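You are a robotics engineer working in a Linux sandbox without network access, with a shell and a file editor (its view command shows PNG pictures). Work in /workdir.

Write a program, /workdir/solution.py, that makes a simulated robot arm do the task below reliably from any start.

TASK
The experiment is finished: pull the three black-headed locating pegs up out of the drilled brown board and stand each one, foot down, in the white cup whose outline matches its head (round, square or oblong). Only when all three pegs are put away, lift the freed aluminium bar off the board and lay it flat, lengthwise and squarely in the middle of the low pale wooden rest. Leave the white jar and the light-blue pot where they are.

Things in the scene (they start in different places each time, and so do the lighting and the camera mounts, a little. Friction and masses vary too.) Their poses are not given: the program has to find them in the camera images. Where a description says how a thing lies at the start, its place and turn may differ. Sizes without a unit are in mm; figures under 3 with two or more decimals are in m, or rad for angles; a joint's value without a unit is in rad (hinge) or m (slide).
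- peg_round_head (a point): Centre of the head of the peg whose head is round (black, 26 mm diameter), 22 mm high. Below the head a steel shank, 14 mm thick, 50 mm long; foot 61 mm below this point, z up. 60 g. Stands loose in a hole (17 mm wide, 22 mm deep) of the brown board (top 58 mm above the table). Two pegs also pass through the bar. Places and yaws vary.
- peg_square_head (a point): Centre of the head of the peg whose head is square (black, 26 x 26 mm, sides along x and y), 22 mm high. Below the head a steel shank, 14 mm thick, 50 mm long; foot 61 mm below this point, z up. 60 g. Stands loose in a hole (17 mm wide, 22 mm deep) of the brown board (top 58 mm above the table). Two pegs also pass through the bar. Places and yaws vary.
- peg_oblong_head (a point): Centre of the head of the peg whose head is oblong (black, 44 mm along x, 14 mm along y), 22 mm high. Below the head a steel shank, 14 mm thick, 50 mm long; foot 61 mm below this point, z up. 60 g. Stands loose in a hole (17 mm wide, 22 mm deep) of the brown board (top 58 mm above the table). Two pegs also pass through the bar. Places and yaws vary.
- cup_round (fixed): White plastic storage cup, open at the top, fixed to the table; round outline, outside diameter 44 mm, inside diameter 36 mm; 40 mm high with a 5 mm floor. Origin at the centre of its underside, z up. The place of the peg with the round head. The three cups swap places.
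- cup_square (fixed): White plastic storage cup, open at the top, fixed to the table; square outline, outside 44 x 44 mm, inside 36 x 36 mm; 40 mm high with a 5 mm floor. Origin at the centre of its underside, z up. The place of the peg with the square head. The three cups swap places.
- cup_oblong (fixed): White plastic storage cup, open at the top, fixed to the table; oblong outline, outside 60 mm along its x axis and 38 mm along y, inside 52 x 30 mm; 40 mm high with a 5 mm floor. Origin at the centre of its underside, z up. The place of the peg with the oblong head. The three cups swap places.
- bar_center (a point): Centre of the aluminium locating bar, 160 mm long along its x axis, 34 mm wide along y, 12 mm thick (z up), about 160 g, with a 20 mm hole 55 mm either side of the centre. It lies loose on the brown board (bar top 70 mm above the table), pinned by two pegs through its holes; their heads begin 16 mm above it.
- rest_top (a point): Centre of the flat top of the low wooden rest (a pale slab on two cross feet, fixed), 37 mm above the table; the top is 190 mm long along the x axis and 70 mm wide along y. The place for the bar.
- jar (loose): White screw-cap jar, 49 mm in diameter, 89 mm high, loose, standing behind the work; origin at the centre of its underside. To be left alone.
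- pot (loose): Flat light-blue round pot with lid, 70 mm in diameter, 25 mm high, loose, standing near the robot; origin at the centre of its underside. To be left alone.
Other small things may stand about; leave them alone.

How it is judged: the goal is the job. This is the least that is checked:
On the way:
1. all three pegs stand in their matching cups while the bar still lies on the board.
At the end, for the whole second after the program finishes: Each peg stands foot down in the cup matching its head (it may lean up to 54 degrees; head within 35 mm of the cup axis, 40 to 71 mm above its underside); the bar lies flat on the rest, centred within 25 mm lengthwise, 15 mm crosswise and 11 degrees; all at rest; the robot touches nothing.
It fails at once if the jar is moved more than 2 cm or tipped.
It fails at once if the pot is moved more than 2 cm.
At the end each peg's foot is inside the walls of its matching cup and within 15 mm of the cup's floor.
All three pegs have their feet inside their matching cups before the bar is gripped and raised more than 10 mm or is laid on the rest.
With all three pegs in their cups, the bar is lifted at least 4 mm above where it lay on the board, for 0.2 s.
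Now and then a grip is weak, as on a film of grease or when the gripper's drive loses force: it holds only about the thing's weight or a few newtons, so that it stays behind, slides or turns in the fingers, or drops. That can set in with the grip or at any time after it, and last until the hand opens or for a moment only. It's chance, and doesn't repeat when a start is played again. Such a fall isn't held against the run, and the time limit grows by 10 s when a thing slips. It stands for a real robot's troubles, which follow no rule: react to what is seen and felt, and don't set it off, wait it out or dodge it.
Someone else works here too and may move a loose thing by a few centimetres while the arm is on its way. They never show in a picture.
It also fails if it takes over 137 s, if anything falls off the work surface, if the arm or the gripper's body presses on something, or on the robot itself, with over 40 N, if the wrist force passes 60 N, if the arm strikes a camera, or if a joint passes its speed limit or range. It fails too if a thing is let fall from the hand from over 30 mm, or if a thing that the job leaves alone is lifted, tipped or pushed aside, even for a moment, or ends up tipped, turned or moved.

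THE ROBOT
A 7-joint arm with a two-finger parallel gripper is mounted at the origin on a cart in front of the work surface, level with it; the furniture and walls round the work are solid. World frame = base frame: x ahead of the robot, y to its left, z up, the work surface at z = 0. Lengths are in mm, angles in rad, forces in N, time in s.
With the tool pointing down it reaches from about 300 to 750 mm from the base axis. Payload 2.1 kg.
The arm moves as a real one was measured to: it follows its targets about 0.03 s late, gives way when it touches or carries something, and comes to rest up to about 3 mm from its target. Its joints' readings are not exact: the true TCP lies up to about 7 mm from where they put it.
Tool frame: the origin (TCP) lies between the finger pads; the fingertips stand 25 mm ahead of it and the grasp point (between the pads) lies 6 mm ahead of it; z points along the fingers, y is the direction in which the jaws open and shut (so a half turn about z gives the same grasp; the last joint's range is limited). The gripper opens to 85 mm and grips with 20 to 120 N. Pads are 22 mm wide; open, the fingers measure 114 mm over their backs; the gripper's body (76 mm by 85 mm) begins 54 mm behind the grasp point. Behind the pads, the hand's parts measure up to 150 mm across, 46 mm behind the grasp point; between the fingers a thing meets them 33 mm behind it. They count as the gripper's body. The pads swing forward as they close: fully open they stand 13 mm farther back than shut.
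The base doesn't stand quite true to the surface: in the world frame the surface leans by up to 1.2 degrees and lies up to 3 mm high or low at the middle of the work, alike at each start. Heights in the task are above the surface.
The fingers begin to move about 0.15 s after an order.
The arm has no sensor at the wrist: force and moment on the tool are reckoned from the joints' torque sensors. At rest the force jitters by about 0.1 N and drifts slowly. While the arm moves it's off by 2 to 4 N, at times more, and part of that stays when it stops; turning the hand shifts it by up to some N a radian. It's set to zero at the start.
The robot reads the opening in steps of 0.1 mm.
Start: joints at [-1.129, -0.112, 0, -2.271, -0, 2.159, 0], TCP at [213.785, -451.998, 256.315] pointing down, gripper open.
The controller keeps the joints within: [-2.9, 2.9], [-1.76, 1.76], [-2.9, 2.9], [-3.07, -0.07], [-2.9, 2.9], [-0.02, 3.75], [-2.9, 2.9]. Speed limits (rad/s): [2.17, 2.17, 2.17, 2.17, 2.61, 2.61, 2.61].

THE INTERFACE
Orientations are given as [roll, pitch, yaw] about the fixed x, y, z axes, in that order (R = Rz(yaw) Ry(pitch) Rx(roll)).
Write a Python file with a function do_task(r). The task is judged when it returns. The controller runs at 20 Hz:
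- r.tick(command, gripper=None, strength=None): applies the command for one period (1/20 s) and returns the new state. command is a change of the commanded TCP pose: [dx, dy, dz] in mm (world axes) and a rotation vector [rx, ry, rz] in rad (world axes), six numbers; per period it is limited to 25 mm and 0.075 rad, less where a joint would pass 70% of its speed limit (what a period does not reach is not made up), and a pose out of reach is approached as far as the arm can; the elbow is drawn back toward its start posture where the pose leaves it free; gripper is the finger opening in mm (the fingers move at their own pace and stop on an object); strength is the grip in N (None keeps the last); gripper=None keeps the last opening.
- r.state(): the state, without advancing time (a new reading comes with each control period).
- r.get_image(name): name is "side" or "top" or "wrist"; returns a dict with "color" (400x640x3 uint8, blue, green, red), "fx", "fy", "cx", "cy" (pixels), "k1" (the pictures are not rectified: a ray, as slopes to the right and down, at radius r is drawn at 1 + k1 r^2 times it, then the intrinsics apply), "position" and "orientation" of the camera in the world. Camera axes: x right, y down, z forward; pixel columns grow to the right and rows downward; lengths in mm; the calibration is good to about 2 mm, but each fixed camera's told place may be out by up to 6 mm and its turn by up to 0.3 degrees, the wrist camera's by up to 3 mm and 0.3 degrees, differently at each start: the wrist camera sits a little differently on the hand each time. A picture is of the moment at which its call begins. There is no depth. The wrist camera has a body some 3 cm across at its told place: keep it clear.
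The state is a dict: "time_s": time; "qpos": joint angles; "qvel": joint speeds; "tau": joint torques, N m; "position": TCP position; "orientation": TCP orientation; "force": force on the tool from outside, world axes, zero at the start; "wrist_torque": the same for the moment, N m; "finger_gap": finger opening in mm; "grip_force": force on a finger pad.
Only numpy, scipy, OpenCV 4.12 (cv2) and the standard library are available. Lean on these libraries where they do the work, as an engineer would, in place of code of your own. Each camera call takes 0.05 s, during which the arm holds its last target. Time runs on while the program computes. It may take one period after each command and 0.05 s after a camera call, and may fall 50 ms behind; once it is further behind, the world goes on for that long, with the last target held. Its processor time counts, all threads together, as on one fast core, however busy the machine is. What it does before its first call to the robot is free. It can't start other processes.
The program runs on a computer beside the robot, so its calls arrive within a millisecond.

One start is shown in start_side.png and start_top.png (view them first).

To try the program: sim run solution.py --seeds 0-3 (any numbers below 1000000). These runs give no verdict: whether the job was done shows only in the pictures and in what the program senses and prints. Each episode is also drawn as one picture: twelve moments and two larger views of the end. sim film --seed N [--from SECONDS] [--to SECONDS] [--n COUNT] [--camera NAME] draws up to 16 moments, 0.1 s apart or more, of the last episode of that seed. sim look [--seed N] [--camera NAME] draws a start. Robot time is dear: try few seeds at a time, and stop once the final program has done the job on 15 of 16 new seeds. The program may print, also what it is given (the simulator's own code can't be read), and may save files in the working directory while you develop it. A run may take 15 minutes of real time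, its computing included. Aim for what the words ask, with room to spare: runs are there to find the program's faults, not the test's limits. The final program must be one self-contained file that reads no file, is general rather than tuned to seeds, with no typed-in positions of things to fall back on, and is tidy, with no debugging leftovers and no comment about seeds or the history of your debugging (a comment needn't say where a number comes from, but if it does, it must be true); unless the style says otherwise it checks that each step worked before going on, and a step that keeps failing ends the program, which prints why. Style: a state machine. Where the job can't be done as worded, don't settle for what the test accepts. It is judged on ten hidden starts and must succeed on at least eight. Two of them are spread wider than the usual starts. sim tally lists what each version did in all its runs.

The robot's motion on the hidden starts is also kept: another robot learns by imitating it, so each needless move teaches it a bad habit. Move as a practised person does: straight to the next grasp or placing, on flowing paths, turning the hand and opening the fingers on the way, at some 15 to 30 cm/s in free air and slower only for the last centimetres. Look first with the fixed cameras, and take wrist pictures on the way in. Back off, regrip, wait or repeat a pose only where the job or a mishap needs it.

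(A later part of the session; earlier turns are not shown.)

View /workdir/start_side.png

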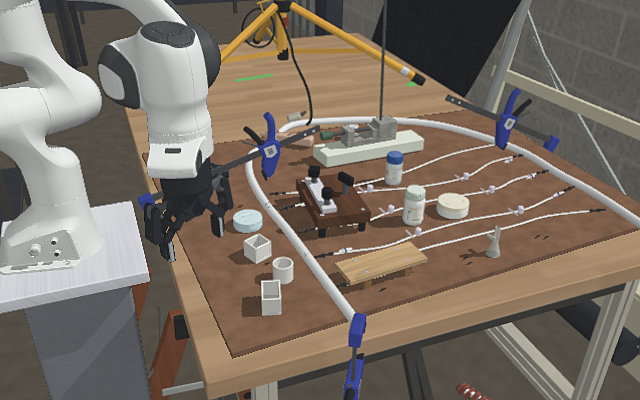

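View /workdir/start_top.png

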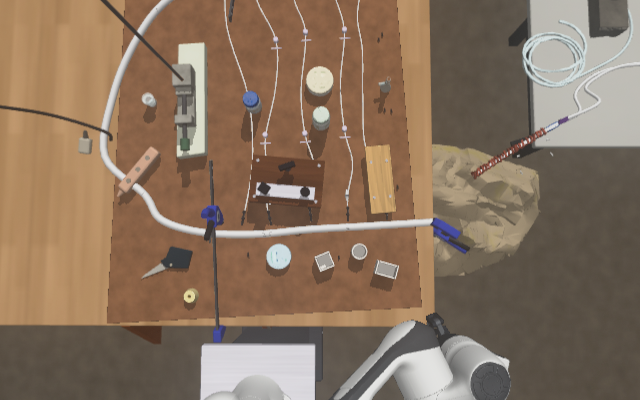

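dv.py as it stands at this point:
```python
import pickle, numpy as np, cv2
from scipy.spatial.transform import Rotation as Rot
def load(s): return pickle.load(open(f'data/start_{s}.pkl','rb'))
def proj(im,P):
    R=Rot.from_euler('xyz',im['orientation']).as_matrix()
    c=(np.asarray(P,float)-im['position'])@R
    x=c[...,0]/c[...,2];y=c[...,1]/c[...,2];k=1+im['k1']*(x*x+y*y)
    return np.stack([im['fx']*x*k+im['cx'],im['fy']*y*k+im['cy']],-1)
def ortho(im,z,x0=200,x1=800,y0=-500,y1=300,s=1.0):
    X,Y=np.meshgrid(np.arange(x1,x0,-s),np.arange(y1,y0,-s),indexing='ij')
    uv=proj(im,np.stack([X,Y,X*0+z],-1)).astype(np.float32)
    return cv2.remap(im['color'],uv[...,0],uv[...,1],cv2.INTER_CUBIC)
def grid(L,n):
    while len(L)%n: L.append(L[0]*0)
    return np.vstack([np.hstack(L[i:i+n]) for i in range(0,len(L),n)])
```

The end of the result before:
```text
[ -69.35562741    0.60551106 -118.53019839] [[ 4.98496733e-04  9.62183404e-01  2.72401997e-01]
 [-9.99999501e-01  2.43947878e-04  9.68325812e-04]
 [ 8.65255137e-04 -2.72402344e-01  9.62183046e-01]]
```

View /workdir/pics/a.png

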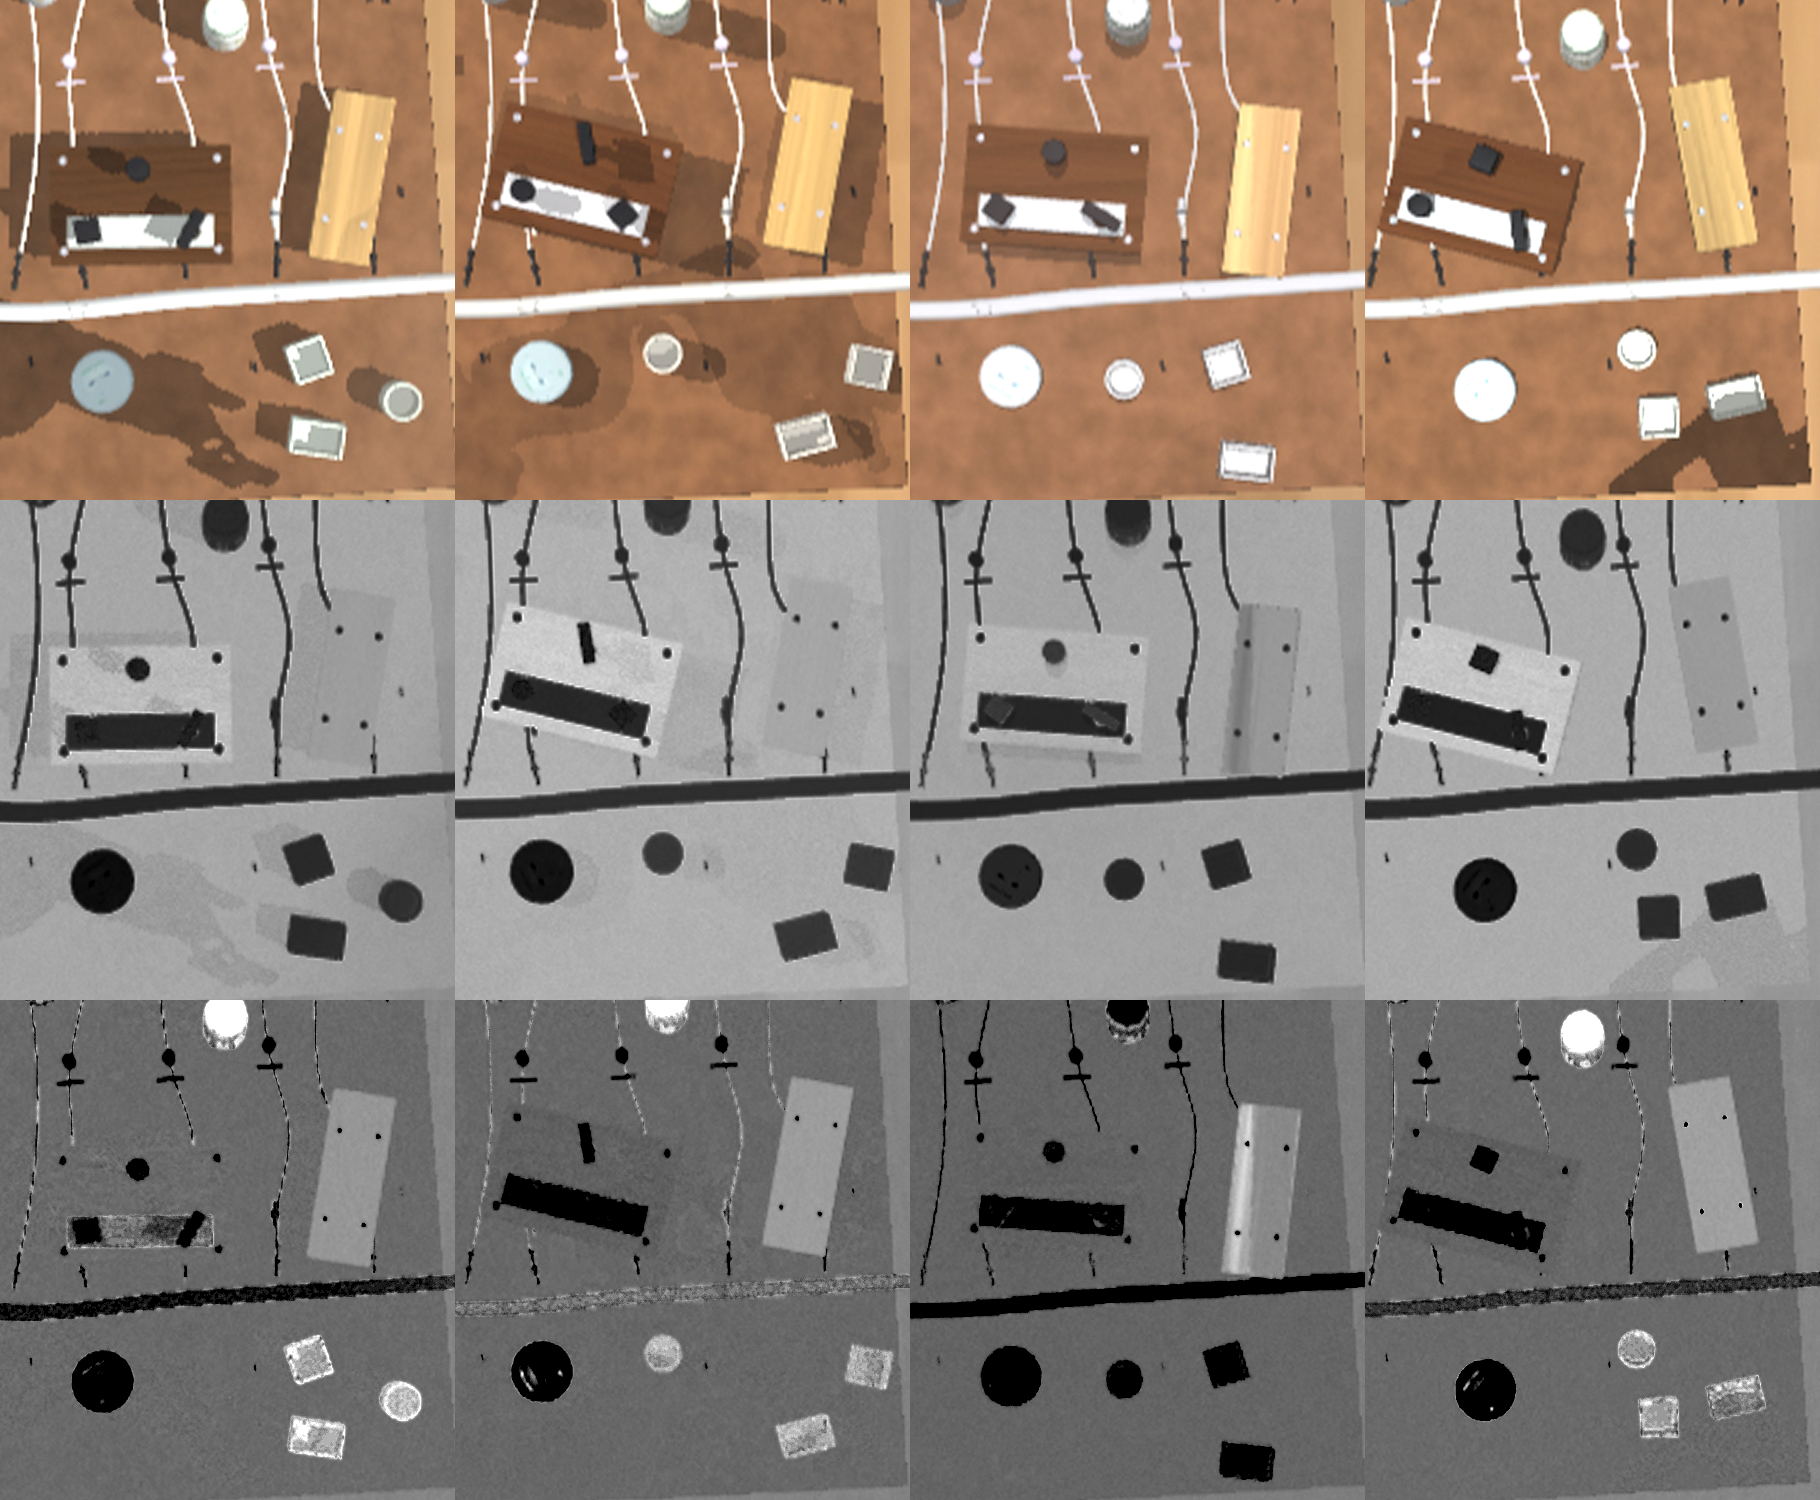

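```bash
cd /workdir; cat > p1_vision.py <<'E'
"""Put three locating pegs in their matching cups, then lay the freed bar on the wooden rest.

The fixed cameras give the layout, and wrist pictures taken on the way in correct each grasp and
placing. The job is a state machine (class Job). Lengths are in mm, angles in rad, forces in N.
"""
from dataclasses import dataclass
from functools import cached_property
from itertools import permutations, product

import cv2
import numpy as np
from scipy.spatial.transform import Rotation

cv2.setNumThreads(1)


# ---------------------------------------------------------------- the things

@dataclass
class Shape:
    """A convex prism about its centre; `period` is the turn about z that maps it onto itself."""
    points: np.ndarray
    size: np.ndarray
    period: float

    def at(self, position, yaw):
        return self.points @ turn_z(yaw).T + position


def box(length, width, height):
    size = np.array([length, width, height], float)
    corners = np.array(list(product((-0.5, 0.5), repeat=3))) * size
    return Shape(corners, size, np.pi / 2 if length == width else np.pi)


def cylinder(diameter, height):
    size = np.array([diameter, diameter, height], float)
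    angles = np.linspace(0, 2 * np.pi, 32, endpoint=False)
    rims = np.array([(np.cos(a), np.sin(a), z) for a in angles for z in (-1, 1)]) * size / 2
    return Shape(rims, size, 0.0)


def turn_z(yaw):
    c, s = np.cos(yaw), np.sin(yaw)
    return np.array([[c, -s, 0], [s, c, 0], [0, 0, 1]])


def wrap(angle, period):
    """The smallest turn that does the same as `angle` for a shape of this period."""
    return (angle + period / 2) % period - period / 2 if period else 0.0


UP = np.array([0.0, 0.0, 1.0])
HEADS = {"round": cylinder(26, 22), "square": box(26, 26, 22), "oblong": box(44, 14, 22)}
CUPS = {"round": cylinder(44, 40), "square": box(44, 44, 40), "oblong": box(60, 38, 40)}
BAR = box(160, 34, 12)
REST = box(190, 70, 8)
BOARD_TOP, REST_TOP, CUP_TOP, CUP_FLOOR = 58.0, 37.0, 40.0, 5.0
HOLE_DEPTH, BAR_HOLE_OFFSET, HEAD_TO_FOOT = 22.0, 55.0, 61.0
HEAD_ON_BOARD = BOARD_TOP - HOLE_DEPTH + HEAD_TO_FOOT
HEAD_IN_CUP = CUP_FLOOR + HEAD_TO_FOOT
BAR_ON_BOARD, BAR_ON_REST = BOARD_TOP + 6, REST_TOP + 6


# ---------------------------------------------------------------- vision

@dataclass
class Sighting:
    """Where a shape was seen; score is 1 for a perfect outline and 0 for none."""
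    position: np.ndarray
    yaw: float
    score: float


def ramp(values, zero, one):
    return np.clip((values - zero) / (one - zero), 0, 1)


def sample(image, pixels):
    pixels = pixels.astype(np.float32)
    return cv2.remap(image, pixels[..., 0], pixels[..., 1], cv2.INTER_LINEAR,
                     borderMode=cv2.BORDER_REPLICATE)


class View:
    """One picture with its camera model, and maps (0..1) of the materials that it shows."""

    def __init__(self, picture):
        self.blue, self.green, self.red = cv2.split(picture["color"].astype(np.float32))
        self.origin = np.array(picture["position"], float)
        self.axes = Rotation.from_euler("xyz", picture["orientation"]).as_matrix()
        self.focal = np.array([picture["fx"], picture["fy"]])
        self.centre = np.array([picture["cx"], picture["cy"]])
        self.k1 = picture["k1"]

    @cached_property
    def grey(self):
        """Colourless things against the brown mat and board; a ratio, so shadows drop out."""
        return ramp((self.red - self.blue) / (self.red + self.blue + 1), 0.27, 0.11)

    @cached_property
    def black(self):
        return self.grey * ramp(self.green, 90, 60)

    @cached_property
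    def white(self):
        return self.grey * ramp(self.green, 45, 70)

    @cached_property
    def wood(self):
        hue = (self.green - self.blue) / np.maximum(self.red - self.blue, 10)
        return ramp(hue, 0.44, 0.56) * ramp(self.red / (self.blue + 1), 1.25, 1.45)

    def project(self, points):
        local = (points - self.origin) @ self.axes
        slopes = local[..., :2] / np.maximum(local[..., 2:], 1)
        stretch = 1 + self.k1 * (slopes ** 2).sum(-1, keepdims=True)
        return slopes * stretch * self.focal + self.centre

    def ray(self, pixel):
        drawn = (np.asarray(pixel) - self.centre) / self.focal
        slopes = drawn
        for _ in range(3):
            slopes = drawn / (1 + self.k1 * slopes @ slopes)
        return self.axes @ np.append(slopes, 1)

    def in_frame(self, pixels):
        return ((pixels > 2) & (pixels < np.array(self.red.shape[::-1]) - 3)).all(-1)

    def plan(self, material, centre, reach, step):
        """The material map redrawn on the level plane through `centre`, and its grid points."""
        ticks = np.arange(-round(reach / step), round(reach / step) + 1) * step
        x, y = np.meshgrid(ticks, ticks)
        grid = np.dstack([x, y, 0 * x]) + centre
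        return sample(material, self.project(grid)), grid

    def search(self, material, shape, centre, reach, yaws=None, count=1, step=1.5):
        """The best `count` places for the shape's silhouette within `reach` of `centre`."""
        if yaws is None:
            yaws = np.arange(0, shape.period or 1e-3, 6 * step / shape.size[0])
        rim = max(2, round(5 / step))
        half = int(np.linalg.norm(shape.size) / 2 / step) + rim + 2
        plan, grid = self.plan(material, centre, reach + half * step, step)
        scores = []
        for yaw in yaws:
            rays = shape.at(centre, yaw) - self.origin
            flat = self.origin + rays * (centre[2] - self.origin[2]) / rays[:, 2:] - centre
            hull = cv2.convexHull(np.round((flat[:, :2] / step + half) * 16).astype(np.int32))
            inner = np.zeros((2 * half + 1,) * 2, np.float32)
            cv2.fillConvexPoly(inner, hull, 1, shift=4)
            outer = cv2.dilate(inner, disc(rim)) - inner
            kernel = inner / inner.sum() - outer / outer.sum()
            scores.append(cv2.matchTemplate(plan, kernel, cv2.TM_CCORR))
        scores = np.array(scores)
        best, found = scores.max(0), []
        for _ in range(count):
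            _, score, _, (col, row) = cv2.minMaxLoc(best)
            yaw = yaws[scores[:, row, col].argmax()]
            found.append(Sighting(grid[row + half, col + half].copy(), yaw, score))
            cv2.circle(best, (col, row), half, -1, cv2.FILLED)
        return found

    def outline(self, shape, position, yaw, count=64):
        """Points spread along the shape's silhouette, and its outward normals in the picture."""
        points = shape.at(position, yaw)
        pixels = self.project(points)
        order = cv2.convexHull(pixels.astype(np.float32), returnPoints=False).ravel()
        order = np.append(order, order[0])
        edges = np.diff(pixels[order], axis=0)
        lengths = np.linalg.norm(edges, axis=1)
        ends = np.cumsum(lengths)
        along = (np.arange(count) + 0.5) / count * ends[-1]
        edge = np.searchsorted(ends, along)
        share = ((ends[edge] - along) / lengths[edge])[:, None]
        normals = edges[edge, ::-1] * (1, -1) / lengths[edge, None]
        return points[order[edge]] * share + points[order[edge + 1]] * (1 - share), normals

    def fit(self, material, shape, start):
        """Slide and turn the shape until its silhouette lies on the material's edges."""
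        position, yaw = start.position.copy(), start.yaw
        mm = self.focal[0] / np.linalg.norm(position - self.origin)
        for band in (4, 3, 2, 1.5):
            points, normals = self.outline(shape, position, yaw)
            pixels = self.project(points)
            width = max(band * mm, 2.0)
            offsets = np.linspace(-width, width, 13)
            across = sample(material, pixels[:, None] + normals[:, None] * offsets[:, None])
            inner, outer = across[:, :2].mean(1), across[:, -2:].mean(1)
            contrast = np.maximum(inner - outer, 0) * self.in_frame(pixels)
            filled = np.clip((across.mean(1) - outer) / np.maximum(contrast, 0.1), 0, 1)
            miss = (2 * filled - 1) * width
            weight = contrast / (1 + (miss / (0.4 * width)) ** 2)
            moves = [(1, 0, 0), (0, 1, 0), np.cross(UP, points - position) / shape.size[0]]
            moves = moves if shape.period else moves[:2]
            slopes = np.array([((self.project(points + m) - pixels) * normals).sum(1) for m in moves])
            change = np.linalg.solve(slopes * weight ** 2 @ slopes.T + 0.02 * mm ** 2 * np.eye(len(moves)),
                                     slopes * weight ** 2 @ miss)
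            position[:2] += change[:2]
            yaw += change[2] / shape.size[0] if shape.period else 0
        return Sighting(position, yaw, float(weight.mean()))

    def find(self, material, shape, centre, reach, **options):
        """Search, then fit; the sightings come best first."""
        starts = self.search(material, shape, np.asarray(centre, float), reach, **options)
        found = [self.fit(material, shape, start) for start in starts]
        for start, sighting in zip(starts, found):
            sighting.score = np.sqrt(sighting.score * max(start.score, 0))
        return sorted(found, key=lambda sighting: -sighting.score)


def disc(radius):
    return cv2.getStructuringElement(cv2.MORPH_ELLIPSE, (2 * radius + 1,) * 2)


def at_height(position, z):
    return np.array([position[0], position[1], z])


def distance(a, b):
    """Distance in plan."""
    return float(np.hypot(a[0] - b[0], a[1] - b[1]))


def find_in_reach(top, material, shape, z, count):
    """Sightings anywhere within the arm's reach ahead of the base."""
    found = top.find(material, shape, (525, 0, z), 520, count=count, step=3.0 + shape.size[0] // 100)
    return [s for s in found if s.position[0] > 150 and 250 < distance(s.position, (0, 0)) < 830]


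def find_cups(top, side):
    """One cup of each outline; the side view tells them from white things of other heights."""
    options = []
    for shape in CUPS.values():
        found = find_in_reach(top, top.white, shape, CUP_TOP / 2, 10)[:5]
        for cup in found:
            cup.score *= np.sqrt(side.find(side.white, shape, cup.position, 15, yaws=[cup.yaw])[0].score)
        options.append(found)
    apart = [trio for trio in product(*options)
             if all(distance(a.position, b.position) > 35 for a, b in permutations(trio, 2))]
    best = max(apart, key=lambda trio: sum(cup.score for cup in trio), default=())
    return dict(zip(CUPS, best))


def find_pegs(top, bar):
    """Two heads over the bar's holes and a third nearby, each given the outline that fits it."""
    centre = at_height(bar.position, HEAD_ON_BOARD)
    places = [centre + turn_z(bar.yaw) @ (way * BAR_HOLE_OFFSET, 0, 0) for way in (-1, 1)]
    others = [s for shape in HEADS.values() for s in top.search(top.black, shape, centre, 110, count=4, step=2)
              if min(distance(s.position, place) for place in places) > 35]
    places.append(max(others, key=lambda s: s.score).position)
    seen = [{kind: top.find(top.black, shape, place, 10)[0] for kind, shape in HEADS.items()}
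            for place in places]
    kinds = max(permutations(HEADS), key=lambda order: sum(s[k].score for s, k in zip(seen, order)))
    return {kind: s[kind] for s, kind in zip(seen, kinds)}
E
cat > tv.py <<'E'
from dv import *
from p1_vision import *
import time,sys
np.set_printoptions(precision=1,suppress=True)
def draw(img,v,shape,s,k,col):
    p,_=v.outline(shape,s.position,s.yaw); cv2.polylines(img,[np.round((v.project(p)+.5)*k-.5).astype(np.int32)],True,col,1)
C=dict(round=(0,0,255),square=(0,255,0),oblong=(255,128,0))
if __name__=='__main__':
  L=[]
  for s in range(24):
    d=load(s);t=time.process_time();top=View(d['top']);side=View(d['side'])
    cups=find_cups(top,side);t1=time.process_time()
    bars=find_in_reach(top,top.grey,BAR,BAR_ON_BOARD,4)
    rests=find_in_reach(top,top.wood,REST,REST_TOP-4,3);t2=time.process_time()
    pegs=find_pegs(top,bars[0])
    print(s,'t %.2f %.2f %.2f'%(t1-t,t2-t1,time.process_time()-t2),*[['%.2f'%x.score for x in l] for l in (cups.values(),bars,rests,pegs.values())],[ (p.position-bars[0].position)[:2]@turn_z(bars[0].yaw)[:2,:2] for p in pegs.values()])
    img=cv2.resize(d['top']['color'],None,fx=2.5,fy=2.5,interpolation=cv2.INTER_CUBIC)
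    for k in C: draw(img,top,CUPS[k],cups[k],2.5,C[k]);draw(img,top,HEADS[k],pegs[k],2.5,C[k])
    draw(img,top,BAR,bars[0],2.5,(0,255,255));draw(img,top,REST,rests[0],2.5,(255,0,255))
    L.append(img[340:760,590:1050])
  cv2.imwrite('pics/a.png',grid(L[:12],4));cv2.imwrite('pics/b.png',grid(L[12:],4))
E
python3 tv.py
```

View /workdir/pics/a.png

View /workdir/pics/b.png

```text
0 t 0.19 0.06 0.04 ['0.80', '0.78', '0.81'] ['0.70', '0.34'] ['0.56', '0.28'] ['0.73', '0.75', '0.81'] [array([-54.6,  -1.5]), array([53.8,  1.5]), array([  1., -65.])]
1 t 0.10 0.06 0.04 ['0.86', '0.81', '0.78'] ['0.77', '0.42'] ['0.92', '0.32'] ['0.76', '0.74', '0.74'] [array([-55.7,   0.1]), array([54.8, -0.2]), array([  0.1, -65.1])]
2 t 0.10 0.06 0.04 ['0.81', '0.77', '0.77'] ['0.78'] ['0.93', '0.29'] ['0.77', '0.73', '0.77'] [array([-55.9,   1. ]), array([54.1, -0.7]), array([ -0.8, -64.6])]
3 t 0.10 0.06 0.04 ['0.81', '0.79', '0.77'] ['0.73', '0.46'] ['0.91', '0.27'] ['0.43', '0.59', '0.62'] [array([-55.5,   2.6]), array([53.6, -1.1]), array([ -1.5, -64.6])]
4 t 0.10 0.06 0.04 ['0.77', '0.78', '0.79'] ['0.79', '0.47'] ['0.92', '0.31'] ['0.71', '0.68', '0.75'] [array([-55.,   0.]), array([53.3, -0.2]), array([ -0.1, -65.8])]
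5 t 0.10 0.06 0.04 ['0.85', '0.81', '0.80'] ['0.74', '0.47'] ['0.91', '0.29'] ['0.75', '0.73', '0.80'] [array([-54.8,   0.2]), array([54.8, -0.9]), array([ -0.8, -65.1])]
6 t 0.10 0.06 0.04 ['0.81', '0.78', '0.78'] ['0.76', '0.41'] ['0.82', '0.21'] ['0.74', '0.70', '0.79'] [array([-55. ,   1.3]), array([54.2,  0.2]), array([ -0.5, -64.3])]
7 t 0.10 0.06 0.04 ['0.76', '0.81', '0.75'] ['0.75', '0.35'] ['0.92', '0.20'] ['0.72', '0.75', '0.77'] [array([-55.2,  -0.1]), array([54.1,  0.3]), array([  0.7, -65.5])]
8 t 0.10 0.06 0.04 ['0.80', '0.87', '0.78'] ['0.72', '0.47', '0.46', '0.38'] ['0.91', '0.33'] ['0.68', '0.71', '0.74'] [array([-54.5,   0.5]), array([54.2, -1.1]), array([ -0.8, -65.7])]
9 t 0.10 0.06 0.04 ['0.85', '0.78', '0.70'] ['0.74', '0.47', '0.41'] ['0.66', '0.25'] ['0.76', '0.76', '0.73'] [array([-55.9,   1.1]), array([54.3, -0.8]), array([ -1.1, -65.7])]
10 t 0.10 0.06 0.04 ['0.69', '0.67', '0.70'] ['0.78', '0.35'] ['0.86', '0.22'] ['0.69', '0.66', '0.73'] [array([-55.3,  -0.4]), array([55.6, -0.8]), array([ -0.5, -64.5])]
11 t 0.10 0.06 0.04 ['0.75', '0.68', '0.68'] ['0.73', '0.39'] ['0.71', '0.26'] ['0.72', '0.70', '0.80'] [array([-55.,   0.]), array([54.8,  0.7]), array([ -0.8, -65.1])]
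12 t 0.10 0.06 0.04 ['0.84', '0.73', '0.82'] ['0.75', '0.36'] ['0.88'] ['0.69', '0.71', '0.78'] [array([-55.4,   0.4]), array([53.3,  2.1]), array([  0., -64.])]
13 t 0.10 0.06 0.04 ['0.77', '0.78', '0.69'] ['0.71', '0.44'] ['0.90', '0.33'] ['0.53', '0.57', '0.75'] [array([-56. ,  -0.7]), array([53.5,  2. ]), array([  0.8, -64.4])]
14 t 0.10 0.06 0.04 ['0.80', '0.78', '0.82'] ['0.76', '0.42'] ['0.93', '0.24'] ['0.77', '0.78', '0.73'] [array([-54.6,  -0.4]), array([54.7, -0.4]), array([  0.4, -64.3])]
15 t 0.10 0.06 0.04 ['0.84', '0.86', '0.81'] ['0.77', '0.48'] ['0.90', '0.28'] ['0.46', '0.61', '0.63'] [array([-55.7,   1.2]), array([54.4, -0.6]), array([ -1.8, -65.1])]
16 t 0.10 0.06 0.04 ['0.71', '0.84', '0.79'] ['0.78', '0.48'] ['0.88', '0.35'] ['0.79', '0.71', '0.78'] [array([-55.3,   0. ]), array([55. ,  0.2]), array([ -0.1, -65.3])]
17 t 0.10 0.06 0.04 ['0.88', '0.79', '0.87'] ['0.80', '0.45'] ['0.86', '0.46', '0.42'] ['0.73', '0.74', '0.73'] [array([-55.2,  -0. ]), array([54.8,  1. ]), array([  0.5, -64.5])]
18 t 0.10 0.06 0.04 ['0.78', '0.78', '0.77'] ['0.78', '0.36'] ['0.91', '0.32'] ['0.77', '0.77', '0.78'] [array([-55.6,  -0.1]), array([53.9, -1.7]), array([ -1. , -65.3])]
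19 t 0.10 0.06 0.04 ['0.77', '0.80', '0.74'] ['0.76'] ['0.73', '0.31'] ['0.65', '0.75', '0.78'] [array([-55.4,   2.3]), array([53.4, -1.2]), array([ -1.3, -64.5])]
20 t 0.10 0.06 0.04 ['0.76', '0.75', '0.72'] ['0.69', '0.43'] ['0.89', '0.32'] ['0.78', '0.76', '0.84'] [array([-55.3,   1.5]), array([55.2, -2.9]), array([ -1.9, -65.2])]
21 t 0.10 0.06 0.04 ['0.83', '0.79', '0.78'] ['0.75', '0.42'] ['0.71', '0.24'] ['0.67', '0.69', '0.77'] [array([-55.2,   0.8]), array([54.8,  0.1]), array([ -1.5, -64.3])]
22 t 0.10 0.06 0.04 ['0.82', '0.72', '0.75'] ['0.77', '0.41', '0.39'] ['0.90', '0.22'] ['0.70', '0.74', '0.74'] [array([-55. ,   2.3]), array([54.4,  1. ]), array([ -0.8, -64.4])]
23 t 0.10 0.06 0.04 ['0.81', '0.79', '0.82'] ['0.76', '0.28'] ['0.89', '0.27'] ['0.74', '0.74', '0.76'] [array([-55.1,  -0.1]), array([54.2, -1.7]), array([ -0.8, -65.8])]
```

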